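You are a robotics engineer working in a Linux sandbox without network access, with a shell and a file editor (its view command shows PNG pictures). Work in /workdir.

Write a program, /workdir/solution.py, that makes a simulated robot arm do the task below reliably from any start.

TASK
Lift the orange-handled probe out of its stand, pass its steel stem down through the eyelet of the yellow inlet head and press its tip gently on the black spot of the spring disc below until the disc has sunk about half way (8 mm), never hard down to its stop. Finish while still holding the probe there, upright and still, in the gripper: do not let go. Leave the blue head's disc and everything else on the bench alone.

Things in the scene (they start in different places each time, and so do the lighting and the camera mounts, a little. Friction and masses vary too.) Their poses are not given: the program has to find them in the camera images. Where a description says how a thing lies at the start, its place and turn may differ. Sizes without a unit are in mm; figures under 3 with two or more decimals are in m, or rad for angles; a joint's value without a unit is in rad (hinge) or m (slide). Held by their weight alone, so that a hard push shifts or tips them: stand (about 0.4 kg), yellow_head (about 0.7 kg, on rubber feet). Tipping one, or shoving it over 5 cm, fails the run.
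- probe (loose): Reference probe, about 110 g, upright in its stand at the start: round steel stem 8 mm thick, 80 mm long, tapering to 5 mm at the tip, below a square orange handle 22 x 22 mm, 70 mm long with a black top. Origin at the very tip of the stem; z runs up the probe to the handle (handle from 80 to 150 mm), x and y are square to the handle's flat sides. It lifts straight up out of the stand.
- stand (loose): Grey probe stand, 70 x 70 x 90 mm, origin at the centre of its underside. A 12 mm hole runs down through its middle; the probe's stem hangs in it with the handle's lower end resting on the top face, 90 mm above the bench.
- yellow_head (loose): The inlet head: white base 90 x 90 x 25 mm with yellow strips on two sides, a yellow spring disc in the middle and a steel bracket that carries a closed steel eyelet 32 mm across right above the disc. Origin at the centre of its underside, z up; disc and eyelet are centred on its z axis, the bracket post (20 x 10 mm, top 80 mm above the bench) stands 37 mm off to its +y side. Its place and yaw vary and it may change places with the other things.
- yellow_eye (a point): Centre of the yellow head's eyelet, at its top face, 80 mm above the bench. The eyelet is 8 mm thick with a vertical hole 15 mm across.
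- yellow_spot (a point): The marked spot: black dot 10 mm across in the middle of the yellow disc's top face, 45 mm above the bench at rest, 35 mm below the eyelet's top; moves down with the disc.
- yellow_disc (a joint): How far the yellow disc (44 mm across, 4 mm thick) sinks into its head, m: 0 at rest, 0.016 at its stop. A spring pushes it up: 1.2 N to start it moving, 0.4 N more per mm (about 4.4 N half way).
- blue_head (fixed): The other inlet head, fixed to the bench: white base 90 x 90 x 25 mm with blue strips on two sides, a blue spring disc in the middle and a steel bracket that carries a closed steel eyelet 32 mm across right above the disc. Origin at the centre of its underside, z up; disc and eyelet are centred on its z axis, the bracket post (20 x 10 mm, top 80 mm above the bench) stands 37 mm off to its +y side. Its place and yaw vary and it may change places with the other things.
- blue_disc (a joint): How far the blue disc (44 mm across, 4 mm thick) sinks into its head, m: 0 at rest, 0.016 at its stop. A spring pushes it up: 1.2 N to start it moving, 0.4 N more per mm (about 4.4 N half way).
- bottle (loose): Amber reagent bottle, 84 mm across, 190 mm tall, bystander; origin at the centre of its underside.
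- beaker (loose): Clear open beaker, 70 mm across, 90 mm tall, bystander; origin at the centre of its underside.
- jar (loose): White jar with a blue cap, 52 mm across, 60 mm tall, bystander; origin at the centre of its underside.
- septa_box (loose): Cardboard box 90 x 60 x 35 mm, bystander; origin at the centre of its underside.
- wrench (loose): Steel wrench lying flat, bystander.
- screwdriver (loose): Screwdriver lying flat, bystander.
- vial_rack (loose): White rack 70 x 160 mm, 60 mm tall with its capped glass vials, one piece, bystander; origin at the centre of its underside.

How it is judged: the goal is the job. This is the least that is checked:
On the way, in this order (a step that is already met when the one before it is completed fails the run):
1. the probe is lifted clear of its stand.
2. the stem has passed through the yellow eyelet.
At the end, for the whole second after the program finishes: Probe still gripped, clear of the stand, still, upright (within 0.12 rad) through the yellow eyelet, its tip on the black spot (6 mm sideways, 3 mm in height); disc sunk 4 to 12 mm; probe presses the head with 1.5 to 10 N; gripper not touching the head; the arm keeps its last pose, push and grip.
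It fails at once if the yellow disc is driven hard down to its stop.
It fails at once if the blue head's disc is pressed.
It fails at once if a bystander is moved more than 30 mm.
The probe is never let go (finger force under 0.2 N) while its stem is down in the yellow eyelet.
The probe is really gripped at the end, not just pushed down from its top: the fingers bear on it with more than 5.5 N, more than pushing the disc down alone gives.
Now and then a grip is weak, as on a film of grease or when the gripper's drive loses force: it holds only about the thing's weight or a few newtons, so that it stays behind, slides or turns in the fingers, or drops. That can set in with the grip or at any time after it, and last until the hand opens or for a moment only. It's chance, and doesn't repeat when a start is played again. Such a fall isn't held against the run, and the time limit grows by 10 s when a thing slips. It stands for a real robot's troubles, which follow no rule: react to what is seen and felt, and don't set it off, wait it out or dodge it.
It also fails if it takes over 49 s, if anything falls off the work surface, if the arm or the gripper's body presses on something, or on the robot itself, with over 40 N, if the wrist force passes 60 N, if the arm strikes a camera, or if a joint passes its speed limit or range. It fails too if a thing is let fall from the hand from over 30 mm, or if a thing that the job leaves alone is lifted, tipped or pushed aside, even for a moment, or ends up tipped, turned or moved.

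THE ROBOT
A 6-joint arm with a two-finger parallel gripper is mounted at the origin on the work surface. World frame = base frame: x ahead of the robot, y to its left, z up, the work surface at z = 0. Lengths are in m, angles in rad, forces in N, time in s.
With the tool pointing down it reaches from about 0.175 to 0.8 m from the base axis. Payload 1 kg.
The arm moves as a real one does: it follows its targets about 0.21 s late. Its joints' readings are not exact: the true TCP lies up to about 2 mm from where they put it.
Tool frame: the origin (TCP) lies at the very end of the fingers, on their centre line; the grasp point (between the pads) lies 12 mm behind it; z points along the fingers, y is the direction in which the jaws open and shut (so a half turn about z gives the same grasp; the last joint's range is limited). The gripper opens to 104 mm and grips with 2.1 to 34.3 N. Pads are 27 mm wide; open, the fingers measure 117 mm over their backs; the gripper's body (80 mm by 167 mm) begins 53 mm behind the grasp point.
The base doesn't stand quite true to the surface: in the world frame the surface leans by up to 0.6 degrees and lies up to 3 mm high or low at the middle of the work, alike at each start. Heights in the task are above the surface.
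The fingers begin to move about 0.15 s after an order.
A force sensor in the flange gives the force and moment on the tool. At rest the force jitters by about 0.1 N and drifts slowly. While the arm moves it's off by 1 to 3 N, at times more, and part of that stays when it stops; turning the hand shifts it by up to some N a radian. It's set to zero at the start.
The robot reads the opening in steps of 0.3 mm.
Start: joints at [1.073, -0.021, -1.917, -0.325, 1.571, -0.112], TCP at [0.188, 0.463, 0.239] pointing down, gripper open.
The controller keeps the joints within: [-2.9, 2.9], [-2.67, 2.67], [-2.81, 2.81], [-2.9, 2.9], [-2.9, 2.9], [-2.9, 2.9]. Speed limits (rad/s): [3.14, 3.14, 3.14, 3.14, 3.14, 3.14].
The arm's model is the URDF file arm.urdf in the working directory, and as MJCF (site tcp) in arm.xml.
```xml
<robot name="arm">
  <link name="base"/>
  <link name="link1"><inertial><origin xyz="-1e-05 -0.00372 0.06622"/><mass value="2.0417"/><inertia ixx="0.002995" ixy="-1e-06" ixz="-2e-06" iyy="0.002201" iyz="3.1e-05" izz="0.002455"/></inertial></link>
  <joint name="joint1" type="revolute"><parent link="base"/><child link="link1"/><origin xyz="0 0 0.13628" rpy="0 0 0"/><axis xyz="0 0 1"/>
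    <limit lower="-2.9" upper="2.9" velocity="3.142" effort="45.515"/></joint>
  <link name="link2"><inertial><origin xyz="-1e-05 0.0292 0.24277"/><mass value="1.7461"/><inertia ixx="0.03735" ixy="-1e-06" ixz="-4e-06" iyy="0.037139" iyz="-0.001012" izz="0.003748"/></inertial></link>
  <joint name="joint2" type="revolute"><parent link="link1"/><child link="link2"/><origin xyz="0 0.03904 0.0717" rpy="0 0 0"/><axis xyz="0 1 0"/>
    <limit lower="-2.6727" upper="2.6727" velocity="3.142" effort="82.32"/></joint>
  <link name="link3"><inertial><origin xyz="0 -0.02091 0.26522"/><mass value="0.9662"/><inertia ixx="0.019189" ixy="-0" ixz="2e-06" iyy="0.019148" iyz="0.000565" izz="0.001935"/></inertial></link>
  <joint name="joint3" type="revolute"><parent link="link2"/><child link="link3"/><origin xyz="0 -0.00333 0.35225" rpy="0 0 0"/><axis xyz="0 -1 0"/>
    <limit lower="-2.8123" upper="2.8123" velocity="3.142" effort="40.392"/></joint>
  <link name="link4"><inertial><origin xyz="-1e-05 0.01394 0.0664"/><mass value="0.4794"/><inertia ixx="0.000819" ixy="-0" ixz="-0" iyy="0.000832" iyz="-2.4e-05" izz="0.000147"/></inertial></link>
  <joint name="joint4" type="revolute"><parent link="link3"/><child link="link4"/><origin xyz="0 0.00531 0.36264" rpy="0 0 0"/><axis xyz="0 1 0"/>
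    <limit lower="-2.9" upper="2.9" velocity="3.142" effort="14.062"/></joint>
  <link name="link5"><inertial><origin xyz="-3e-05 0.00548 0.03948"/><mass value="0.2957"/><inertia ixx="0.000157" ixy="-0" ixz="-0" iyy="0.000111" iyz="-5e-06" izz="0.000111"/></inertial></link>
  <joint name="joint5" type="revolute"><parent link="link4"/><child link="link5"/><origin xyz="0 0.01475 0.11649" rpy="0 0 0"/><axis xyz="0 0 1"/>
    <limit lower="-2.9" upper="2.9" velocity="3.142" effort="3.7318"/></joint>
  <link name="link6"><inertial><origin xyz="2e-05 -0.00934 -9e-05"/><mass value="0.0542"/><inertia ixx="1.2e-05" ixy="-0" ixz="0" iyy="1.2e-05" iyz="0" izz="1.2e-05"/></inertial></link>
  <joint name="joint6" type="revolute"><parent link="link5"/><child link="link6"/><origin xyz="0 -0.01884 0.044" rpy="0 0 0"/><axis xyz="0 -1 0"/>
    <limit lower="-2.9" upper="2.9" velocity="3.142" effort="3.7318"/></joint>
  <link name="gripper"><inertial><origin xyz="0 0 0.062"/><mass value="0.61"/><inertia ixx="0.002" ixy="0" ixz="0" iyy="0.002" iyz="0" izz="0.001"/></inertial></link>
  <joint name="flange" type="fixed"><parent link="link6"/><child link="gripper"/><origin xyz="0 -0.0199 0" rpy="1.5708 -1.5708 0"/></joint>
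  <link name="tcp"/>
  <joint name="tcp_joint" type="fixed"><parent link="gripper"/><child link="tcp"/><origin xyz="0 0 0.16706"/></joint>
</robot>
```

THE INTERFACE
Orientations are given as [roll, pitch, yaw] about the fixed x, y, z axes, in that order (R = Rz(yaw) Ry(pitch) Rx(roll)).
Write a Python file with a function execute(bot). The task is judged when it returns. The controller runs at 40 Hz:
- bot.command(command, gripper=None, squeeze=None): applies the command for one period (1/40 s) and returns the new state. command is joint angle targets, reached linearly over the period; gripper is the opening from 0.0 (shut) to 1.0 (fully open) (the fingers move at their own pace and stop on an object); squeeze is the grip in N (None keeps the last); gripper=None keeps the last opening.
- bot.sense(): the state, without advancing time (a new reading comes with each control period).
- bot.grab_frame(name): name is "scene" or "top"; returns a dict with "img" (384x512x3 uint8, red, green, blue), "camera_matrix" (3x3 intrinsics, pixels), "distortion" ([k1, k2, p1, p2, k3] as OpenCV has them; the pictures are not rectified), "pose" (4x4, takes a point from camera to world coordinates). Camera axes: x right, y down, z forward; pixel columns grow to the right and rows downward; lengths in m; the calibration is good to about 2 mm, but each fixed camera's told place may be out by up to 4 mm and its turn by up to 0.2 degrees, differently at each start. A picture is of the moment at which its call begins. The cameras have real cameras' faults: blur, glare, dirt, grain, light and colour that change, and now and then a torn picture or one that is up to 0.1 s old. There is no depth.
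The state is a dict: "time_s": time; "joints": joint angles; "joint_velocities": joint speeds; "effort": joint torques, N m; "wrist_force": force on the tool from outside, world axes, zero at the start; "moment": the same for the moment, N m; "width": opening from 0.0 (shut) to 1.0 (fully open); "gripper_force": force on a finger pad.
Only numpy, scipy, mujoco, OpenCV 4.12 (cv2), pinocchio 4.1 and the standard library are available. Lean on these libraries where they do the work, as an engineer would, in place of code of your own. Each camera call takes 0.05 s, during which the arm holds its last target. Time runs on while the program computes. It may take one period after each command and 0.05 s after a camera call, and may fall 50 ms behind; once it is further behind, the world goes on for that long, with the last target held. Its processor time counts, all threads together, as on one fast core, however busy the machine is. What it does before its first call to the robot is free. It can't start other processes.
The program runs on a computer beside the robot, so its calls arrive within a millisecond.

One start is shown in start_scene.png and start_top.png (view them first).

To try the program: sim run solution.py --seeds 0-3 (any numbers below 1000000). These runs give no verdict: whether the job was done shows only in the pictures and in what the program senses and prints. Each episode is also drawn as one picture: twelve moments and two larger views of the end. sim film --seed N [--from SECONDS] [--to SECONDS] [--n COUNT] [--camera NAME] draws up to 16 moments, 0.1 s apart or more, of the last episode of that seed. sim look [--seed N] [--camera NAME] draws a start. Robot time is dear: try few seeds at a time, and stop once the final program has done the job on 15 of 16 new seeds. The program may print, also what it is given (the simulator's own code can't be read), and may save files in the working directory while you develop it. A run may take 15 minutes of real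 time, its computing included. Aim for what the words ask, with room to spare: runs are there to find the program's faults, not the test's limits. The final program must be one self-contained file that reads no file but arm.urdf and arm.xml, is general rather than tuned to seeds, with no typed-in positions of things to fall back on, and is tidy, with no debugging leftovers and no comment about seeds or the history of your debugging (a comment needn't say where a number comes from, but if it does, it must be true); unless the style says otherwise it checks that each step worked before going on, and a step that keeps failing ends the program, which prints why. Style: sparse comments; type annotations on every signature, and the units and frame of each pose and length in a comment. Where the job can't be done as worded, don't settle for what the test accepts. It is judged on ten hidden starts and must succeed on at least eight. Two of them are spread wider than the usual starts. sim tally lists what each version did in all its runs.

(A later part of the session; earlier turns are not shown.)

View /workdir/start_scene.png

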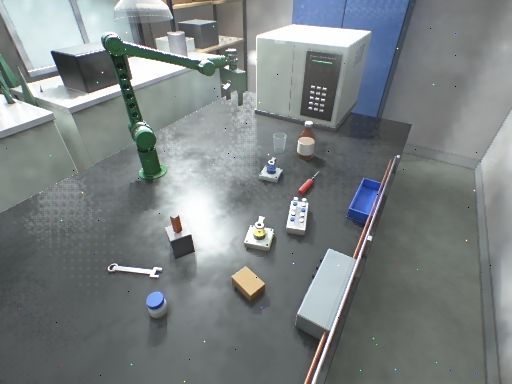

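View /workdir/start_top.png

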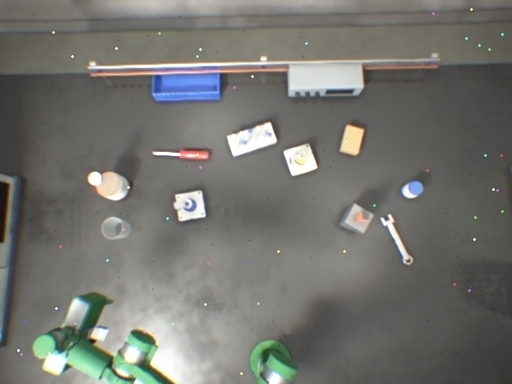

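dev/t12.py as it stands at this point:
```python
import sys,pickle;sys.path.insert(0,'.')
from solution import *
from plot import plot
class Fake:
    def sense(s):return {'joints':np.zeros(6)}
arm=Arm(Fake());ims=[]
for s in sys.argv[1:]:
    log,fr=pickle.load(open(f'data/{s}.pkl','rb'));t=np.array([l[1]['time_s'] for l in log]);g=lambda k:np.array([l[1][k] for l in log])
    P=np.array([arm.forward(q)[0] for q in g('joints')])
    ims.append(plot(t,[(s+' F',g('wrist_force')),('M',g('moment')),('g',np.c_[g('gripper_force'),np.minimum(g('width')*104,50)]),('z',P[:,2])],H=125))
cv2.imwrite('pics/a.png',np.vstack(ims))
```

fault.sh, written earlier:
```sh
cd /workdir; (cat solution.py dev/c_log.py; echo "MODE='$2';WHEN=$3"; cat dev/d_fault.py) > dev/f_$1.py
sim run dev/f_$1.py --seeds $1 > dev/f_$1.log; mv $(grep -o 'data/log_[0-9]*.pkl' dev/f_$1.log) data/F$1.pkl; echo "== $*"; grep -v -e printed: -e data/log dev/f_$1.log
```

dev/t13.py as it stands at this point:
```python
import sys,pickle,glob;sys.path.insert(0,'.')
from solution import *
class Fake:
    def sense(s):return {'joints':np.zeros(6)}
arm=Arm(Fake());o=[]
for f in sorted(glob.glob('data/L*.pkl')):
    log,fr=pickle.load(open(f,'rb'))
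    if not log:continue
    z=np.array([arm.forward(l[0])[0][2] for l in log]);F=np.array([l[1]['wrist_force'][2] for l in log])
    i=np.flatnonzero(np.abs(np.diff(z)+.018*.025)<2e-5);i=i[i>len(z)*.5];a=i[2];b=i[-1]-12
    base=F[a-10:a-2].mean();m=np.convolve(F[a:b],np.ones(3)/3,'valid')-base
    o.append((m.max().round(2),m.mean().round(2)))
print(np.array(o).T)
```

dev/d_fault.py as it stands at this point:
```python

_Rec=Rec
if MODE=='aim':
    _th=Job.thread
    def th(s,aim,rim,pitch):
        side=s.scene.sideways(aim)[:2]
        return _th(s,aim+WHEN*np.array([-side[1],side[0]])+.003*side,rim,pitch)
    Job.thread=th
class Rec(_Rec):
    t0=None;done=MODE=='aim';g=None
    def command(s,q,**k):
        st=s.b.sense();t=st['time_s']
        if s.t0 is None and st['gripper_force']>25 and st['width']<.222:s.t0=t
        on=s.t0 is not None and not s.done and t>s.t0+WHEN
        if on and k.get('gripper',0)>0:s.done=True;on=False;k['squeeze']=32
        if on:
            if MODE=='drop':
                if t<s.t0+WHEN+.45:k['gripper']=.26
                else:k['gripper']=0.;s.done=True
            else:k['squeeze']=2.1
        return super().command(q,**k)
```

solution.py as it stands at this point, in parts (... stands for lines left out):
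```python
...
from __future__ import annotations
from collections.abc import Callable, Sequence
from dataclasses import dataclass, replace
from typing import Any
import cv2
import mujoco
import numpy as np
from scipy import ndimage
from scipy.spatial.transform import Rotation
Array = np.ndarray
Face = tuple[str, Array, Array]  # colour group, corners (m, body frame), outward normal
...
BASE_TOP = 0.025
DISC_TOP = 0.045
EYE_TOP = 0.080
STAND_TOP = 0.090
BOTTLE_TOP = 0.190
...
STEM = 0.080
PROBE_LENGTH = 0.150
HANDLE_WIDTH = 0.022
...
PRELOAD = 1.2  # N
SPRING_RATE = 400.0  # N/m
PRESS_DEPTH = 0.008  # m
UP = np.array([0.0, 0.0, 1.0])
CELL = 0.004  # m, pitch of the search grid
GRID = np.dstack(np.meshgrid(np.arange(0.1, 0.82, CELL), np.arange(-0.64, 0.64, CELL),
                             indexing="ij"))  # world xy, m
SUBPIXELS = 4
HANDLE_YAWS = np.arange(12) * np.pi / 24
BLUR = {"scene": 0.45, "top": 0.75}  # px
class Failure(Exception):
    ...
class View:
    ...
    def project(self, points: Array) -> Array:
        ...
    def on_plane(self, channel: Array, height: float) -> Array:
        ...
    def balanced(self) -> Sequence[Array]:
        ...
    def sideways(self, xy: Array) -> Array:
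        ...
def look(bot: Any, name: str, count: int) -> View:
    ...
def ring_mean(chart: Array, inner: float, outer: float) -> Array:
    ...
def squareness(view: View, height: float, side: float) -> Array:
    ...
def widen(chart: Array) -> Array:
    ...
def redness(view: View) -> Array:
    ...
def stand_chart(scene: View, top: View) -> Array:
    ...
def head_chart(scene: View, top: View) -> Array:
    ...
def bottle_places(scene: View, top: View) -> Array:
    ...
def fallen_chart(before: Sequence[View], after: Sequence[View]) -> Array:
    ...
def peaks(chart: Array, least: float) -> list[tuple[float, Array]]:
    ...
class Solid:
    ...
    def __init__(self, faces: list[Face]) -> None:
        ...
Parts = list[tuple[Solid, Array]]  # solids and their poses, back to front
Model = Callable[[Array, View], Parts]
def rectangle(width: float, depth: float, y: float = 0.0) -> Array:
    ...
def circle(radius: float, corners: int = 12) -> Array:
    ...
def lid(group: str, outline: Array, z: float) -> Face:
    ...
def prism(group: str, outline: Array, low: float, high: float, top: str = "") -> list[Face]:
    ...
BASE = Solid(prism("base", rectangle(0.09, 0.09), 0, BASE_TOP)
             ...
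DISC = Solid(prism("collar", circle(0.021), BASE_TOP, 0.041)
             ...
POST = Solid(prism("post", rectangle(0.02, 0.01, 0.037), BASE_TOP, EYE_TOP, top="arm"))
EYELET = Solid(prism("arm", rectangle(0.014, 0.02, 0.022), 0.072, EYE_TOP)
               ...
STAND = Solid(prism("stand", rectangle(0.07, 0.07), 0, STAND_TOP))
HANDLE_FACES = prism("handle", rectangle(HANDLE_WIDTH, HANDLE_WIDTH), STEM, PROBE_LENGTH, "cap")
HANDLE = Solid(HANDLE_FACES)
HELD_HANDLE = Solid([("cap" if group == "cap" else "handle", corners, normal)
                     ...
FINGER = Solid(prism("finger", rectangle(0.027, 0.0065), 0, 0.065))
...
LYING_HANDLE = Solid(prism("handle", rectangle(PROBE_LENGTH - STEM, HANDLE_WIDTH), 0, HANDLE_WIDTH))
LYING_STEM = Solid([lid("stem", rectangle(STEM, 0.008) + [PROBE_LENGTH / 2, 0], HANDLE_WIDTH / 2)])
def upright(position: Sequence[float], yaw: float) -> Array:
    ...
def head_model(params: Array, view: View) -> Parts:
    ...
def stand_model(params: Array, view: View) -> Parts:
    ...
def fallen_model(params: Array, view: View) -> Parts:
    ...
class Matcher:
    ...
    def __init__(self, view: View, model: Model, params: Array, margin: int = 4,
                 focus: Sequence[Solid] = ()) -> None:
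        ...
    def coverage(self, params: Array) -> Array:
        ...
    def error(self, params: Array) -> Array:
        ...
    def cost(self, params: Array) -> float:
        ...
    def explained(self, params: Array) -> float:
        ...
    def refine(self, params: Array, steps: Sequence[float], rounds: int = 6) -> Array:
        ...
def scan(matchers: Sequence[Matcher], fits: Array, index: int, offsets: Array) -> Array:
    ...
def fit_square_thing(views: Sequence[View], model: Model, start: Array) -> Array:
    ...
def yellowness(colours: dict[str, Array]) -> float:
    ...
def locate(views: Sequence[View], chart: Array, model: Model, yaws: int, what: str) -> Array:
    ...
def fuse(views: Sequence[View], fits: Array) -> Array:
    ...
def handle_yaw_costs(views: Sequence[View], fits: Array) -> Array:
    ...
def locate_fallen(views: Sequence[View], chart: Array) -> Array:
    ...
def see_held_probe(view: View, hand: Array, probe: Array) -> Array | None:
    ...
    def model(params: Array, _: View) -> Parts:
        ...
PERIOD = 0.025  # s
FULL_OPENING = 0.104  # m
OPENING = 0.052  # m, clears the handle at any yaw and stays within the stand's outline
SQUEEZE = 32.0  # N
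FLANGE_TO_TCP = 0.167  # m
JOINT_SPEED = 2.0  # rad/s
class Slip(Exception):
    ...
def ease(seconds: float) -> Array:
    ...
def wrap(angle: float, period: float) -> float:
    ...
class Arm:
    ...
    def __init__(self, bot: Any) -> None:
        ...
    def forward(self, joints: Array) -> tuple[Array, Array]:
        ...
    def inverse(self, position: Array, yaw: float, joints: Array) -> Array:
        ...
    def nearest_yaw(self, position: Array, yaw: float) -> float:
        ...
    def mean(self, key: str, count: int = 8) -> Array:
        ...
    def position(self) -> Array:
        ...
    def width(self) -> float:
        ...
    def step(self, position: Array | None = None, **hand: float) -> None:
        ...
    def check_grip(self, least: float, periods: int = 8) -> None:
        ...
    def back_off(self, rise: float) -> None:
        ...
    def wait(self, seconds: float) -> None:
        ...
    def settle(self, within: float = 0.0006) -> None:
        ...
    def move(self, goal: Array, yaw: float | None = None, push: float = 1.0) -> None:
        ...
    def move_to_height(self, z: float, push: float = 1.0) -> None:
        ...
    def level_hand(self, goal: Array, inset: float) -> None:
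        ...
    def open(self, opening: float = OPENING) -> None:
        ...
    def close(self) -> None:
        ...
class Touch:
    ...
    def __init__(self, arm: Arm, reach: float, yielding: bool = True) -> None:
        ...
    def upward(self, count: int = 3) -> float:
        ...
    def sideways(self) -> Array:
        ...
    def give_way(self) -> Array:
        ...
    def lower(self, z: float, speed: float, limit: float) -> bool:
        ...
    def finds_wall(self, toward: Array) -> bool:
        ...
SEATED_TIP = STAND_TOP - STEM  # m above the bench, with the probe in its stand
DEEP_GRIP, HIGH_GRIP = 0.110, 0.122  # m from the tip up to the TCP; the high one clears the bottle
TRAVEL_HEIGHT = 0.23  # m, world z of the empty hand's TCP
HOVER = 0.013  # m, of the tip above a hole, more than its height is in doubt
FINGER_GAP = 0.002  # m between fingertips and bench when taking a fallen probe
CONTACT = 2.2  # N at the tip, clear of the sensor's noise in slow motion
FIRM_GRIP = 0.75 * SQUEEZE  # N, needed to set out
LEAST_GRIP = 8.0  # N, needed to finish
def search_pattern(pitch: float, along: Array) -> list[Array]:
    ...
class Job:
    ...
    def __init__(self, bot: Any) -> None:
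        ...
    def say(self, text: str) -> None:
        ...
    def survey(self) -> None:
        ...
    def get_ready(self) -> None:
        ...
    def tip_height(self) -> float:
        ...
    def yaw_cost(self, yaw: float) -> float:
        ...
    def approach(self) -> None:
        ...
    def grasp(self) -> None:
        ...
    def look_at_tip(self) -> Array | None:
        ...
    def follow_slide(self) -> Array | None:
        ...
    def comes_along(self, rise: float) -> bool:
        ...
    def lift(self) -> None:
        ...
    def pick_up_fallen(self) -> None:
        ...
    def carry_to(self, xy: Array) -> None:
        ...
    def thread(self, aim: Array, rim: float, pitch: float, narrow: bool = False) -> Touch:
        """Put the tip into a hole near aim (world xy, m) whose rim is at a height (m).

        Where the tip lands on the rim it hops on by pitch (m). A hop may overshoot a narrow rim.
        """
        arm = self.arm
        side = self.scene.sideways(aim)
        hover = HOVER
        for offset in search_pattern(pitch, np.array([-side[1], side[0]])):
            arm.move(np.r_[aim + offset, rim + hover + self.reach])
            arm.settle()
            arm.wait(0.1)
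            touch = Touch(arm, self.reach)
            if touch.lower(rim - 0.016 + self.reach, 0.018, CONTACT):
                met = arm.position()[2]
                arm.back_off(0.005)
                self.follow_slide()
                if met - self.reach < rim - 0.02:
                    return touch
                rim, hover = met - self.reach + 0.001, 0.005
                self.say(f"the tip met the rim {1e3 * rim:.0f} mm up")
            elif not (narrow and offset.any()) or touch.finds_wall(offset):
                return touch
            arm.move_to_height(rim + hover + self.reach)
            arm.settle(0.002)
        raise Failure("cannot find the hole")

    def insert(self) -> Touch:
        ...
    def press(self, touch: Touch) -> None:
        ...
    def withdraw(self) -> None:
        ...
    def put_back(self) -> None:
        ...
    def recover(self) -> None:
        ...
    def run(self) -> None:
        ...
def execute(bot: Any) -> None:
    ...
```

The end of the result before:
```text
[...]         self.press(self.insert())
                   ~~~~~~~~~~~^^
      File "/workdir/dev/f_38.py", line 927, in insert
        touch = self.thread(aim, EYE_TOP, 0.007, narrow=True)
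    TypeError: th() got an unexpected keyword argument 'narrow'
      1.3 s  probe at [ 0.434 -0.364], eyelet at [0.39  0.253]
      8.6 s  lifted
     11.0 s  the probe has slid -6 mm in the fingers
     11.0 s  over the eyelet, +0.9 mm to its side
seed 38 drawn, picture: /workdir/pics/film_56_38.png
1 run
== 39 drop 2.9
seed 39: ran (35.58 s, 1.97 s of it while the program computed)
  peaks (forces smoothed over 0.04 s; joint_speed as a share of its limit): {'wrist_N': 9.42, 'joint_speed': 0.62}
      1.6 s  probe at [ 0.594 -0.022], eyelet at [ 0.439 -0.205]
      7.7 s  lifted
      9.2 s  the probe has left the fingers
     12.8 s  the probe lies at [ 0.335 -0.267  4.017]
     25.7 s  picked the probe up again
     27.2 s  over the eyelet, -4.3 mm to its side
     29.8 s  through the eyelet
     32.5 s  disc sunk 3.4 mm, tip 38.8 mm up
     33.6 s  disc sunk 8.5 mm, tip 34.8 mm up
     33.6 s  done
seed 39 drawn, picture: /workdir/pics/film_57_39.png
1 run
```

```bash
cd /workdir; sed -i 's/a=i\[2\];b=i\[-1\]-12/r=max(np.split(i,np.flatnonzero(np.diff(i)>3)+1),key=len);a=r[0]+2;b=r[-1]/' dev/t13.py; python3 dev/t13.py
sed -i 's/def th(s,aim,rim,pitch)/def th(s,aim,rim,pitch,**k)/; s/side,rim,pitch)/side,rim,pitch,**k)/' dev/d_fault.py; bash dev/fault.sh 38 aim -0.011; python3 dev/t12.py F38
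```

View /workdir/pics/a.png

```text
[[ 0.66  0.4   0.96  0.91  0.69  0.55  0.99  0.57  0.48  0.75  0.53  0.72
   0.92  0.64  0.94]
 [-0.1  -0.32  0.41  0.22  0.15 -0.15  0.17 -0.24 -0.15  0.13  0.1   0.16
  -0.13  0.05  0.3 ]]
== 38 aim -0.011
seed 38: ran (46.98 s, 1.32 s of it while the program computed)
  peaks (forces smoothed over 0.04 s; joint_speed as a share of its limit): {'wrist_N': 4.04, 'joint_speed': 0.59}
      1.7 s  probe at [ 0.434 -0.364], eyelet at [0.39  0.253]
      9.1 s  lifted
     11.4 s  over the eyelet, +0.2 mm to its side
     13.8 s  the tip met the rim 81 mm up
     19.7 s  the tip met the rim 81 mm up
     21.8 s  the tip met the rim 81 mm up
     27.9 s  the tip met the rim 81 mm up
     29.9 s  the tip met the rim 81 mm up
     41.2 s  through the eyelet
     43.9 s  disc sunk 3.5 mm, tip 40.0 mm up
     45.0 s  disc sunk 8.7 mm, tip 35.9 mm up
     45.0 s  done
seed 38 drawn, picture: /workdir/pics/film_58_38.png
1 run
```

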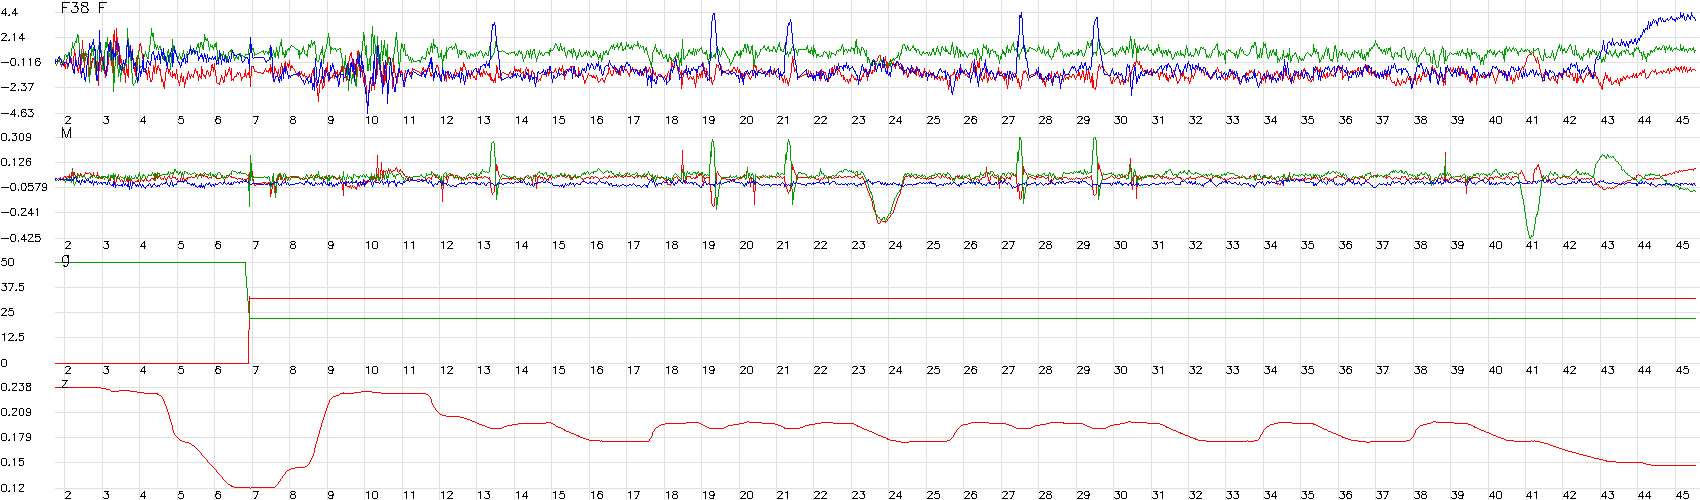

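```bash
cd /workdir; python3 - <<'E'
def rep(a,b):
    global s
    assert s.count(a)==1,(s.count(a),a)
    s=s.replace(a,b)
s=open('dev/b_control.py').read()
rep('''        for offset in search_pattern(pitch, np.array([-side[1], side[0]])):
''','''        offsets = search_pattern(pitch, np.array([-side[1], side[0]]))
        while offsets:
            offset = offsets.pop(0)
''')
rep('''                return touch
            arm.move_to_height(rim + hover + self.reach)
            arm.settle(0.002)
''','''                return touch
            else:
                self.say("the tip went down outside the rim")
                offsets = [o for o in offsets if np.linalg.norm(o - offset) > 0.013]
                arm.move_to_height(rim + hover + self.reach)
                arm.settle(0.002)
''')
open('dev/b_control.py','w').write(s)
E
cat dev/a_vision.py dev/b_control.py > solution.py; awk 'length>100' solution.py; sed -n 1,480p solution.py
```

```bash
cd /workdir; sim run solution.py --seeds 1000-1007 | grep -v printed:
```

```text
"""Take the probe from its stand, thread it through the yellow eyelet and press the disc half way.

Lengths are in m, angles in rad, forces in N and times in s. Points and poses (4x4, body to
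world) are in the world frame unless a comment says otherwise.
"""
from __future__ import annotations

from collections.abc import Callable, Sequence
from dataclasses import dataclass, replace
from typing import Any

import cv2
import mujoco
import numpy as np
from scipy import ndimage
from scipy.spatial.transform import Rotation

Array = np.ndarray
Face = tuple[str, Array, Array]  # colour group, corners (m, body frame), outward normal

# Heights above the bench, m.
BASE_TOP = 0.025
DISC_TOP = 0.045
EYE_TOP = 0.080
STAND_TOP = 0.090
BOTTLE_TOP = 0.190
# Probe, m: the stem and the top of the handle are measured from the tip.
STEM = 0.080
PROBE_LENGTH = 0.150
HANDLE_WIDTH = 0.022
# Spring disc.
PRELOAD = 1.2  # N
SPRING_RATE = 400.0  # N/m
PRESS_DEPTH = 0.008  # m

UP = np.array([0.0, 0.0, 1.0])
CELL = 0.004  # m, pitch of the search grid
GRID = np.dstack(np.meshgrid(np.arange(0.1, 0.82, CELL), np.arange(-0.64, 0.64, CELL),
                             indexing="ij"))  # world xy, m
SUBPIXELS = 4
HANDLE_YAWS = np.arange(12) * np.pi / 24
BLUR = {"scene": 0.45, "top": 0.75}  # px


class Failure(Exception):
    """The job cannot go on."""


# ---------------------------------------------------------------- pictures

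@dataclass
class View:
    img: Array
    matrix: Array
    distortion: Array
    pose: Array  # camera to world, m
    blur: float  # px

    def project(self, points: Array) -> Array:
        """Pixels of world points (m)."""
        local = (points - self.pose[:3, 3]) @ self.pose[:3, :3]
        xy = local[..., :2] / local[..., 2:]
        r2 = (xy * xy).sum(-1, keepdims=True)
        k1, k2, _, _, k3 = self.distortion
        scale = 1 + r2 * (k1 + r2 * (k2 + r2 * k3))
        return xy * scale * self.matrix.diagonal()[:2] + self.matrix[:2, 2]

    def on_plane(self, channel: Array, height: float) -> Array:
        """A picture resampled on GRID at a world height (m)."""
        pixels = self.project(np.dstack([GRID, np.full(GRID.shape[:2], height)]))
        return cv2.remap(channel, pixels.astype(np.float32), None, cv2.INTER_LINEAR,
                         borderMode=cv2.BORDER_REPLICATE)

    def balanced(self) -> Sequence[Array]:
        """Red, green and blue without hot pixels or colour cast."""
        cast = np.median(self.img[::4, ::4], axis=(0, 1)) + 1
        return cv2.split(cv2.medianBlur(self.img, 3) * (cast.mean() / cast))

    def sideways(self, xy: Array) -> Array:
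        """Level unit vector (world) square to the line of sight to xy (m)."""
        x, y = xy[:2] - self.pose[:2, 3]
        return np.array([y, -x, 0.0]) / np.hypot(x, y)


def look(bot: Any, name: str, count: int) -> View:
    """Trimmed mean of several frames, which drops torn ones."""
    frames = [bot.grab_frame(name) for _ in range(count)]
    stack = np.sort(np.array([f["img"] for f in frames]), axis=0)[1:-1]
    last = frames[-1]
    return View(stack.mean(0, dtype=np.float32), last["camera_matrix"], last["distortion"],
                last["pose"], BLUR[name])


# ---------------------------------------------------------------- coarse search

def ring_mean(chart: Array, inner: float, outer: float) -> Array:
    """Mean of a GRID chart between two radii (m) round every cell."""
    n = int(outer / CELL)
    radius = np.hypot(*np.mgrid[-n:n + 1, -n:n + 1]) * CELL
    kernel = ((radius >= inner) & (radius <= outer)).astype(np.float32)
    return cv2.filter2D(chart, -1, kernel / kernel.sum())


def squareness(view: View, height: float, side: float) -> Array:
    """Evidence, 0 to 1, for a level square (height and side in m) centred on every GRID cell."""
    shade = cv2.GaussianBlur(view.on_plane(np.log(view.img.mean(2) + 20), height), (0, 0), 0.8)
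    dx, dy = np.gradient(shade)
    half = side / 2 / CELL
    i, j = np.mgrid[-int(half):int(half) + 1, -int(half):int(half) + 1]
    sides = []
    for angle in np.arange(18) * np.pi / 18:
        c, s = float(np.cos(angle)), float(np.sin(angle))
        line = np.clip(1 - np.abs(c * i + s * j), 0, 1) * (np.abs(c * j - s * i) < 0.8 * half)
        edge = np.abs(cv2.filter2D(c * dx + s * dy, -1, line / line.sum()))
        edge /= edge + 0.03
        sides.append([cv2.warpAffine(edge, np.array([[1, 0, s * d], [0, 1, c * d]]),
                                     edge.shape[::-1]) for d in (half, -half)])
    four = np.concatenate([sides[:9], sides[9:]], axis=1)
    return (four.mean(1) + four.min(1)).max(0) / 2


def widen(chart: Array) -> Array:
    """Allow for the two cameras' disagreement."""
    return cv2.dilate(chart, np.ones((5, 5), np.uint8))


def redness(view: View) -> Array:
    r, g, _ = view.balanced()
    return (r - g) / (r + 40)


def stand_chart(scene: View, top: View) -> Array:
    """A thin red column over a square."""
    red = cv2.morphologyEx(redness(scene), cv2.MORPH_TOPHAT, np.ones((1, 15), np.uint8))
    column = np.min([scene.on_plane(red, z) for z in (0.105, 0.118, 0.131, 0.144)], axis=0)
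    outline = squareness(top, STAND_TOP, 0.07) * widen(squareness(scene, STAND_TOP, 0.07))
    return np.tanh(widen(cv2.GaussianBlur(column, (0, 0), 1)) / 0.12) * outline ** 1.5


def head_chart(scene: View, top: View) -> Array:
    """A yellow disc on a white square; glare may blind either camera, so one is enough."""
    chart, votes, tints = 0.0, 0.0, 0.0
    for view in (scene, top):
        r, g, b = view.balanced()
        hue = (np.minimum(g, 1.5 * g - 0.5 * r) - b) / (g + 30)
        yellow = (ring_mean(view.on_plane(hue, DISC_TOP), 0, 0.02)
                  - ring_mean(view.on_plane(hue, BASE_TOP), 0.03, 0.042))
        shade = view.on_plane(np.log(b + 20), BASE_TOP)
        white = ring_mean(shade, 0.03, 0.042) - ring_mean(shade, 0.064, 0.076)
        warmth = np.minimum(r - b, view.img[..., 0] - view.img[..., 2]).clip(0) / (r + 30)
        tint = ring_mean(view.on_plane(warmth, BASE_TOP), 0.03, 0.042)
        chart += widen(np.tanh(yellow.clip(0) / 0.1) * white.clip(0.05, 0.4) * np.exp(-5 * tint))
        votes += yellow
        tints += tint
    outline = np.maximum(squareness(scene, BASE_TOP, 0.09), squareness(top, BASE_TOP, 0.09))
    return chart * (votes > 0) * np.exp(-4 * tints) * outline ** 3


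def bottle_places(scene: View, top: View) -> Array:
    """Every world xy (m) where the bottle could be: a bright cap over an amber shoulder."""
    r, _, b = scene.balanced()
    amber = ring_mean(scene.on_plane((r - b) / (r + 40), 0.135), 0, 0.02)
    shade = np.log(b + 20)
    cap = scene.on_plane(shade, 0.184) - np.maximum(scene.on_plane(shade, 0.16),
                                                    scene.on_plane(shade, 0.135))
    bright = widen(top.on_plane(top.img[..., 1], BOTTLE_TOP)) > 0.75 * top.img[..., 1].max()
    chart = np.tanh(amber.clip(0) / 0.1) * np.tanh(ring_mean(cap, 0, 0.008).clip(0) / 0.5) * bright
    return GRID[chart >= 0.5 * chart.max()]


def fallen_chart(before: Sequence[View], after: Sequence[View]) -> Array:
    """Orange that has newly appeared at bench level."""
    gains = []
    for old, new in zip(before, after):
        was, now = (v.on_plane(redness(v), HANDLE_WIDTH * 0.75) for v in (old, new))
        gains.append(cv2.GaussianBlur((now - widen(was)).clip(0), (0, 0), 0.016 / CELL))
    return np.sqrt((gains[0] + 0.01) * gains[1])


def peaks(chart: Array, least: float) -> list[tuple[float, Array]]:
    """Score and world xy (m) of a chart's best peak and of its close rivals."""
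    found = []
    least = max(least, 0.35 * chart.max())
    while chart.max() >= least and len(found) < 3:
        xy = GRID[np.unravel_index(chart.argmax(), chart.shape)]
        found.append((float(chart.max()), xy))
        chart = chart * (np.linalg.norm(GRID - xy, axis=2) > 0.06)
    return found


# ---------------------------------------------------------------- shape models

class Solid:
    """Faces in drawing order, body frame, m."""

    def __init__(self, faces: list[Face]) -> None:
        self.groups = [face[0] for face in faces]
        self.points = np.vstack([face[1] for face in faces])
        self.normals = np.array([face[2] for face in faces])
        self.bounds = np.cumsum([0] + [len(face[1]) for face in faces])


Parts = list[tuple[Solid, Array]]  # solids and their poses, back to front
Model = Callable[[Array, View], Parts]


def rectangle(width: float, depth: float, y: float = 0.0) -> Array:
    """Outline centred on (0, y), body frame, m."""
    return np.array([[-1, -1], [1, -1], [1, 1], [-1, 1]]) * [width / 2, depth / 2] + [0, y]


def circle(radius: float, corners: int = 12) -> Array:
    """Outline centred on the origin, body frame, m."""
    angles = np.arange(corners) * 2 * np.pi / corners
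    return 1.02 * radius * np.column_stack([np.cos(angles), np.sin(angles)])


def lid(group: str, outline: Array, z: float) -> Face:
    """Upward face at z, body frame, m."""
    return group, np.column_stack([outline, np.full(len(outline), z)]), UP


def prism(group: str, outline: Array, low: float, high: float, top: str = "") -> list[Face]:
    """Outline extruded from z = low to high, body frame, m. A box has a colour for each wall."""
    walls = [(f"{group} {i if len(outline) == 4 else 'wall'}",
              np.array([[*a, low], [*b, low], [*b, high], [*a, high]]),
              np.array([b[1] - a[1], a[0] - b[0], 0.0]))
             for i, (a, b) in enumerate(zip(outline, np.roll(outline, -1, axis=0)))]
    return walls + [lid(top or group, outline, high)]


BASE = Solid(prism("base", rectangle(0.09, 0.09), 0, BASE_TOP)
             + [lid("screw", circle(0.0035, 6) + at, BASE_TOP) for at in rectangle(0.072, 0.072)])
DISC = Solid(prism("collar", circle(0.021), BASE_TOP, 0.041)
             + prism("disc", circle(0.022), 0.041, DISC_TOP)
             + [lid("spot", circle(0.005, 8), DISC_TOP)])
POST = Solid(prism("post", rectangle(0.02, 0.01, 0.037), BASE_TOP, EYE_TOP, top="arm"))
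EYELET = Solid(prism("arm", rectangle(0.014, 0.02, 0.022), 0.072, EYE_TOP)
               + prism("eyelet", circle(0.016), 0.072, EYE_TOP)
               + [lid("hole", circle(0.0075, 8), EYE_TOP)])
STAND = Solid(prism("stand", rectangle(0.07, 0.07), 0, STAND_TOP))
HANDLE_FACES = prism("handle", rectangle(HANDLE_WIDTH, HANDLE_WIDTH), STEM, PROBE_LENGTH, "cap")
HANDLE = Solid(HANDLE_FACES)
HELD_HANDLE = Solid([("cap" if group == "cap" else "handle", corners, normal)
                     for group, corners, normal in HANDLE_FACES])
FINGER = Solid(prism("finger", rectangle(0.027, 0.0065), 0, 0.065))
# The fallen probe lies along its body x axis, tip ahead, origin under the middle of the handle.
LYING_HANDLE = Solid(prism("handle", rectangle(PROBE_LENGTH - STEM, HANDLE_WIDTH), 0, HANDLE_WIDTH))
LYING_STEM = Solid([lid("stem", rectangle(STEM, 0.008) + [PROBE_LENGTH / 2, 0], HANDLE_WIDTH / 2)])


def upright(position: Sequence[float], yaw: float) -> Array:
    """Pose of a body at a world position (m), turned about the vertical (rad)."""
    c, s = np.cos(yaw), np.sin(yaw)
    x, y, z = position
    return np.array([[c, -s, 0, x], [s, c, 0, y], [0, 0, 1, z], [0, 0, 0, 1.0]])


def head_model(params: Array, view: View) -> Parts:
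    """params: world x, y (m) and yaw (rad)."""
    pose = upright((params[0], params[1], 0), params[2])
    post_behind = (view.pose[:3, 3] - pose[:3, 3]) @ pose[:3, 1] < 0.037
    return [(s, pose) for s in (BASE, *((POST, DISC) if post_behind else (DISC, POST)), EYELET)]


def stand_model(params: Array, view: View) -> Parts:
    """params: world x, y (m), the stand's yaw and the probe's yaw (rad)."""
    x, y, stand_yaw, probe_yaw = params
    return [(STAND, upright((x, y, 0), stand_yaw)),
            (HANDLE, upright((x, y, STAND_TOP - STEM), probe_yaw))]


def fallen_model(params: Array, view: View) -> Parts:
    """params: world x, y of the handle's middle (m) and the heading of the tip (rad)."""
    pose = upright((params[0], params[1], 0), params[2])
    return [(LYING_STEM, pose), (LYING_HANDLE, pose)]


# ---------------------------------------------------------------- model fitting

class Matcher:
    """Compares a drawn model with a picture; the colours of faces and background are free."""

    def __init__(self, view: View, model: Model, params: Array, margin: int = 4,
                 focus: Sequence[Solid] = ()) -> None:
        self.view, self.model = view, model
        parts = model(params, view)
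        self.groups = sorted({group for solid, _ in parts for group in solid.groups})
        self.labels = {s: [self.groups.index(g) + 1 for g in s.groups] for s, _ in parts}
        outlines = [view.project(s.points @ pose[:3, :3].T + pose[:3, 3])
                    for s, pose in parts if not focus or s in focus]
        self.corner = np.floor(np.vstack(outlines).min(0)) - margin - 2
        width, height = (np.vstack(outlines).max(0) + margin + 4 - self.corner).astype(int).tolist()
        outside = np.ones((height, width), np.uint8)
        for outline in outlines:
            cv2.fillConvexPoly(outside, cv2.convexHull(np.int32(outline - self.corner + 0.5)), 0)
        self.mask = ndimage.distance_transform_edt(outside) <= margin
        centre = self.corner + [(width - 1) / 2, (height - 1) / 2]
        self.seen = cv2.getRectSubPix(view.img, (width, height), centre)[self.mask].astype(float)
        rows, cols = np.mgrid[:height * SUBPIXELS, :width * SUBPIXELS] // SUBPIXELS
        self.bins = (rows * width + cols) * (len(self.groups) + 1)
        rows, cols = np.nonzero(self.mask)
        bearing = np.arctan2((rows - rows.mean()) / height, (cols - cols.mean()) / width)
        self.sectors = np.clip(
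            1 - np.abs((bearing[:, None] * 4 / np.pi - np.arange(8) + 4) % 8 - 4), 0, 1)
        self.weight = np.ones((len(rows), 1))
        self.colours: dict[str, Array] = {}

    def coverage(self, params: Array) -> Array:
        """Share of each compared pixel taken by the background and by each colour group."""
        canvas = np.zeros(self.bins.shape, np.uint8)
        for solid, pose in self.model(params, self.view):
            points = solid.points @ pose[:3, :3].T + pose[:3, 3]
            pixels = (self.view.project(points) - self.corner + 0.5) * SUBPIXELS - 0.5
            pixels = np.int32(pixels * 16 + 0.5)
            sight = self.view.pose[:3, 3] - points[solid.bounds[:-1]]
            for i in np.flatnonzero((sight * (solid.normals @ pose[:3, :3].T)).sum(1) > 0):
                cv2.fillConvexPoly(canvas, pixels[solid.bounds[i]:solid.bounds[i + 1]],
                                   self.labels[solid][i], cv2.LINE_8, 4)
        shape = (*self.mask.shape, len(self.groups) + 1)
        counts = np.bincount((self.bins + canvas).ravel(), minlength=np.prod(shape))
        shares = counts.reshape(shape).astype(np.float32) / SUBPIXELS ** 2
        return cv2.GaussianBlur(shares, (0, 0), self.view.blur)[self.mask]

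    def error(self, params: Array) -> Array:
        shares = self.coverage(params)
        design = np.hstack([shares[:, 1:], shares[:, :1] * self.sectors])
        weighted = design * self.weight ** 2
        mean = self.seen.mean(0)
        colours = mean + np.linalg.solve(weighted.T @ design + 0.02 * np.eye(design.shape[1]),
                                         weighted.T @ (self.seen - mean))
        self.colours = dict(zip(self.groups, colours))
        return self.seen - design @ colours

    def cost(self, params: Array) -> float:
        return float(np.log(np.linalg.norm(self.error(params), axis=1).mean()))

    def explained(self, params: Array) -> float:
        """Share of the picture's detail that the model accounts for."""
        plain = self.seen - self.sectors @ np.linalg.lstsq(self.sectors, self.seen, rcond=None)[0]
        return float(1 - np.abs(self.error(params)).sum() / (np.abs(plain).sum() + 1))

    def refine(self, params: Array, steps: Sequence[float], rounds: int = 6) -> Array:
        """Reweighted Gauss-Newton; steps are the difference steps, 0 for a fixed parameter."""
        moves = np.diag(steps)[np.nonzero(steps)]
        for _ in range(rounds):
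            error = self.error(params)
            size = np.linalg.norm(error, axis=1, keepdims=True)
            self.weight = 1 / np.hypot(1, size / (2.5 * np.median(size) + 1))
            slope = np.array([((self.error(params + m) - self.error(params - m))
                               * self.weight).ravel() / 2 for m in moves])
            normal = slope @ slope.T
            normal += (1e-3 * np.trace(normal) + 1e-6) * np.eye(len(moves))
            change = np.clip(np.linalg.solve(normal, -slope @ (error * self.weight).ravel()), -3, 3)
            if np.abs(change).max() < 0.05:
                break
            params = min((params + k * change @ moves for k in (0, 0.5, 1, 2)), key=self.cost)
        return params


def scan(matchers: Sequence[Matcher], fits: Array, index: int, offsets: Array) -> Array:
    """Move one parameter of every matcher's fit by the offset that suits them best together."""
    trials = [fits + offset * np.eye(fits.shape[1])[index] for offset in offsets]
    return min(trials, key=lambda trial: sum(m.cost(p) for m, p in zip(matchers, trial)))


def fit_square_thing(views: Sequence[View], model: Model, start: Array) -> Array:
    """One row of parameters for each view; they begin with world x, y (m) and yaw (rad)."""
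    fits = np.tile(start, (len(views), 1))
    matchers = [Matcher(view, model, start, margin=6) for view in views]
    turns = np.arange(-4, 5) * np.pi / 18
    for reach in (0.005, 0.003):
        fits = scan(matchers, fits, 2, turns)
        for axis in (0, 1):
            fits = scan(matchers, fits, axis, np.arange(-3, 4) * reach)
    if model is head_model:
        fits = scan(matchers, fits, 2, np.arange(4) * np.pi / 2)
    steps = [0.001, 0.001, 0.03, 0.0][:len(start)]
    for i, view in enumerate(views):
        fits[i] = matchers[i].refine(fits[i], np.multiply(steps, 2), rounds=3)
        fits[i] = Matcher(view, model, fits[i], margin=3).refine(fits[i], steps)
    return fits


def yellowness(colours: dict[str, Array]) -> float:
    """Of a fitted head's disc against its base; negative for the blue head."""
    disc, base = ((g - b) / (max(g, b) + 30) for _, g, b in (colours["disc"], colours["base"]))
    return disc - base


def locate(views: Sequence[View], chart: Array, model: Model, yaws: int, what: str) -> Array:
    """The fits of whichever peak of the chart looks most like the model in all views."""
    rated = []
    for score, xy in peaks(chart, 0.005):
        fits = fit_square_thing(views, model, np.r_[xy, np.zeros(yaws)])
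        matchers = [Matcher(view, model, fit) for view, fit in zip(views, fits)]
        match = [matcher.explained(fit) for matcher, fit in zip(matchers, fits)]
        if model is head_model and sum(yellowness(m.colours) for m in matchers) < 0.05:
            continue
        if np.linalg.norm(fits[0, :2] - fits[1, :2]) > 0.022 or min(match) < 0.25:
            fits[:] = fits[np.argmax(match)]
        if max(match) > 0.45:
            rated.append((score * np.mean(match) ** 4, fits))
    if not rated:
        raise Failure(f"cannot see the {what}")
    return max(rated, key=lambda entry: entry[0])[1]


def fuse(views: Sequence[View], fits: Array) -> Array:
    """World xy (m) from all views; a slanting view counts for less along its line of sight."""
    weights = []
    for view, fit in zip(views, fits):
        ray = np.r_[fit[:2], DISC_TOP] - view.pose[:3, 3]
        weights.append(np.eye(2) - np.outer(ray[:2], ray[:2]) / (ray @ ray))
    return np.linalg.solve(sum(weights), sum(w @ fit[:2] for w, fit in zip(weights, fits)))


def handle_yaw_costs(views: Sequence[View], fits: Array) -> Array:
    """How badly each of HANDLE_YAWS fits the probe in its stand."""
    costs = np.zeros(len(HANDLE_YAWS))
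    for view, fit in zip(views, fits):
        matcher = Matcher(view, stand_model, fit, margin=2, focus=[HANDLE])
        for i, yaw in enumerate(HANDLE_YAWS):
            costs[i] += matcher.cost(matcher.refine(np.r_[fit[:3], yaw], [0.001, 0.001, 0, 0], 1))
    return costs


def locate_fallen(views: Sequence[View], chart: Array) -> Array:
    """World x, y of a fallen probe's handle (m) and the heading of its tip (rad)."""
    peak = GRID[np.unravel_index(chart.argmax(), chart.shape)]
    fits = np.tile(np.r_[peak, 0.0], (len(views), 1))
    matchers = [Matcher(view, fallen_model, fits[0], 9, [LYING_HANDLE]) for view in views]
    for _ in range(2):
        fits = scan(matchers, fits, 2, np.arange(24) * np.pi / 12)
        for axis in (0, 1):
            fits = scan(matchers, fits, axis, np.arange(-3, 4) * 0.004)
    ways = []
    for turn in (0.0, np.pi):
        way, gain = fits + [0, 0, turn], 0.0
        for i, view in enumerate(views):
            way[i] = Matcher(view, fallen_model, way[i]).refine(way[i], [0.0015, 0.0015, 0.03])
            stem = Matcher(view, fallen_model, way[i], 3, [LYING_STEM])
            gain += stem.cost(way[i] + [0, 0, np.pi]) - stem.cost(way[i])
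        ways.append((gain, way))
    fits = max(ways, key=lambda entry: entry[0])[1]
    if Matcher(views[1], fallen_model, fits[1]).explained(fits[1]) < 0.3:
        raise Failure("the dropped probe is not lying flat in plain view")
    if np.linalg.norm(fits[0, :2] - fits[1, :2]) > 0.022:
        return fits[1]
    return np.r_[fuse(views, fits), fits[1, 2]]


def see_held_probe(view: View, hand: Array, probe: Array) -> Array | None:
    """Shift (world, m) from the held probe's expected pose to where it appears; None if unclear.

    hand is the TCP's pose with z turned back along the fingers. One camera gives only the
    sideways and the vertical part of the shift.
    """
    side = view.sideways(probe[:2, 3])
    toward = np.sign((view.pose[:3, 3] - hand[:3, 3]) @ hand[:3, 1])
    near_finger = hand @ upright((0, toward * (HANDLE_WIDTH + 0.0065) / 2, 0), 0)

    def model(params: Array, _: View) -> Parts:
        """params: sideways shift of hand and probe, and the probe's rise (m)."""
        return [(HELD_HANDLE, upright(params[0] * side + params[1] * UP, 0) @ probe),
                (FINGER, upright(params[0] * side, 0) @ near_finger)]

    r, g, _ = cv2.split(view.img)
    red = replace(view, img=cv2.merge([np.maximum(255 * (r - g) / (r + 40), 0)] * 3), blur=1.2)
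    fit = np.zeros((1, 2))
    matcher = Matcher(red, model, np.array([0, -0.012]), margin=6, focus=[HELD_HANDLE])
    for _ in range(2):
        fit = scan([matcher], fit, 0, np.arange(-3, 4) * 0.003)
        fit = scan([matcher], fit * [1, 0], 1, np.arange(-12, 10) * 0.003)
    matcher = Matcher(red, model, fit[0], margin=3, focus=[HELD_HANDLE])
    shift, rise = matcher.refine(fit[0], [0.001, 0.001])
    if matcher.explained(np.array([shift, rise])) < 0.35:
        return None
    return shift * side + rise * UP
```

```text
seed 1000: ran (17.38 s, 1.38 s of it while the program computed)
  peaks (forces smoothed over 0.04 s; joint_speed as a share of its limit): {'wrist_N': 3.61, 'joint_speed': 0.38}
      1.9 s  probe at [0.56  0.416], eyelet at [ 0.534 -0.097]
      7.4 s  lifted
      9.7 s  over the eyelet, +0.6 mm to its side
     12.3 s  through the eyelet
     15.0 s  disc sunk 6.1 mm, tip 38.5 mm up
     16.1 s  disc sunk 6.5 mm, tip 36.4 mm up
     16.1 s  done
seed 1001: ran (18.02 s, 1.27 s of it while the program computed)
  peaks (forces smoothed over 0.04 s; joint_speed as a share of its limit): {'wrist_N': 3.6, 'joint_speed': 0.58}
      1.8 s  probe at [ 0.491 -0.124], eyelet at [ 0.416 -0.391]
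      8.1 s  lifted
     10.3 s  over the eyelet, +0.7 mm to its side
     12.9 s  through the eyelet
     15.6 s  disc sunk 5.5 mm, tip 38.9 mm up
     16.7 s  disc sunk 7.9 mm, tip 36.2 mm up
     16.7 s  done
seed 1002: ran (19.66 s, 1.13 s of it while the program computed)
  peaks (forces smoothed over 0.04 s; joint_speed as a share of its limit): {'wrist_N': 3.04, 'joint_speed': 0.43}
      1.6 s  probe at [0.419 0.169], eyelet at [ 0.472 -0.315]
      5.6 s  the fingers press with only 16.7 N
      8.9 s  the probe has slid +10 mm in the fingers
      9.7 s  lifted
     12.4 s  the probe has slid -8 mm in the fingers
     12.4 s  over the eyelet, -0.4 mm to its side
     14.9 s  through the eyelet
     17.3 s  disc sunk 6.1 mm, tip 42.2 mm up
     18.4 s  disc sunk 6.8 mm, tip 40.2 mm up
     18.4 s  done
seed 1003: ran (18.27 s, 0.9 s of it while the program computed)
  peaks (forces smoothed over 0.04 s; joint_speed as a share of its limit): {'wrist_N': 4.19, 'joint_speed': 0.56}
      1.4 s  probe at [ 0.572 -0.345], eyelet at [0.602 0.134]
      8.5 s  lifted
     10.6 s  over the eyelet, -0.5 mm to its side
     13.2 s  through the eyelet
     15.8 s  disc sunk 4.0 mm, tip 39.5 mm up
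     17.0 s  disc sunk 8.0 mm, tip 35.4 mm up
     17.0 s  done
seed 1004: ran (16.52 s, 0.9 s of it while the program computed)
  peaks (forces smoothed over 0.04 s; joint_speed as a share of its limit): {'wrist_N': 3.05, 'joint_speed': 0.36}
      1.4 s  probe at [0.435 0.313], eyelet at [ 0.566 -0.283]
      7.0 s  lifted
      9.9 s  over the eyelet, +0.3 mm to its side
     12.5 s  through the eyelet
     15.2 s  disc sunk 7.2 mm, tip 38.8 mm up
     15.2 s  done
seed 1005: ran (17.66 s, 0.93 s of it while the program computed)
  peaks (forces smoothed over 0.04 s; joint_speed as a share of its limit): {'wrist_N': 2.89, 'joint_speed': 0.38}
      1.4 s  probe at [0.561 0.231], eyelet at [ 0.449 -0.247]
      7.3 s  lifted
     10.1 s  over the eyelet, +0.9 mm to its side
     12.7 s  through the eyelet
     15.3 s  disc sunk 6.3 mm, tip 39.1 mm up
     16.4 s  disc sunk 8.1 mm, tip 37.3 mm up
     16.4 s  done
seed 1006: ran (18.37 s, 1.07 s of it while the program computed)
  peaks (forces smoothed over 0.04 s; joint_speed as a share of its limit): {'wrist_N': 3.69, 'joint_speed': 0.58}
      1.6 s  probe at [ 0.514 -0.305], eyelet at [0.655 0.033]
      8.2 s  lifted
     10.2 s  over the eyelet, +0.2 mm to its side
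     13.3 s  through the eyelet
     16.0 s  disc sunk 5.7 mm, tip 38.8 mm up
     17.1 s  disc sunk 8.3 mm, tip 36.3 mm up
     17.1 s  done
seed 1007: ran (17.71 s, 1.01 s of it while the program computed)
  peaks (forces smoothed over 0.04 s; joint_speed as a share of its limit): {'wrist_N': 3.29, 'joint_speed': 0.6}
      1.5 s  probe at [ 0.378 -0.208], eyelet at [0.417 0.155]
      8.3 s  lifted
     10.2 s  over the eyelet, +1.9 mm to its side
     12.8 s  through the eyelet
     15.3 s  disc sunk 3.8 mm, tip 41.5 mm up
     16.4 s  disc sunk 7.6 mm, tip 37.4 mm up
     16.4 s  done
seed 1000 drawn, picture: /workdir/pics/film_66_1000.png
seed 1001 drawn, picture: /workdir/pics/film_66_1001.png
seed 1002 drawn, picture: /workdir/pics/film_66_1002.png
seed 1003 drawn, picture: /workdir/pics/film_66_1003.png
seed 1004 drawn, picture: /workdir/pics/film_66_1004.png
seed 1005 drawn, picture: /workdir/pics/film_66_1005.png
seed 1006 drawn, picture: /workdir/pics/film_66_1006.png
seed 1007 drawn, picture: /workdir/pics/film_66_1007.png
8 run
```

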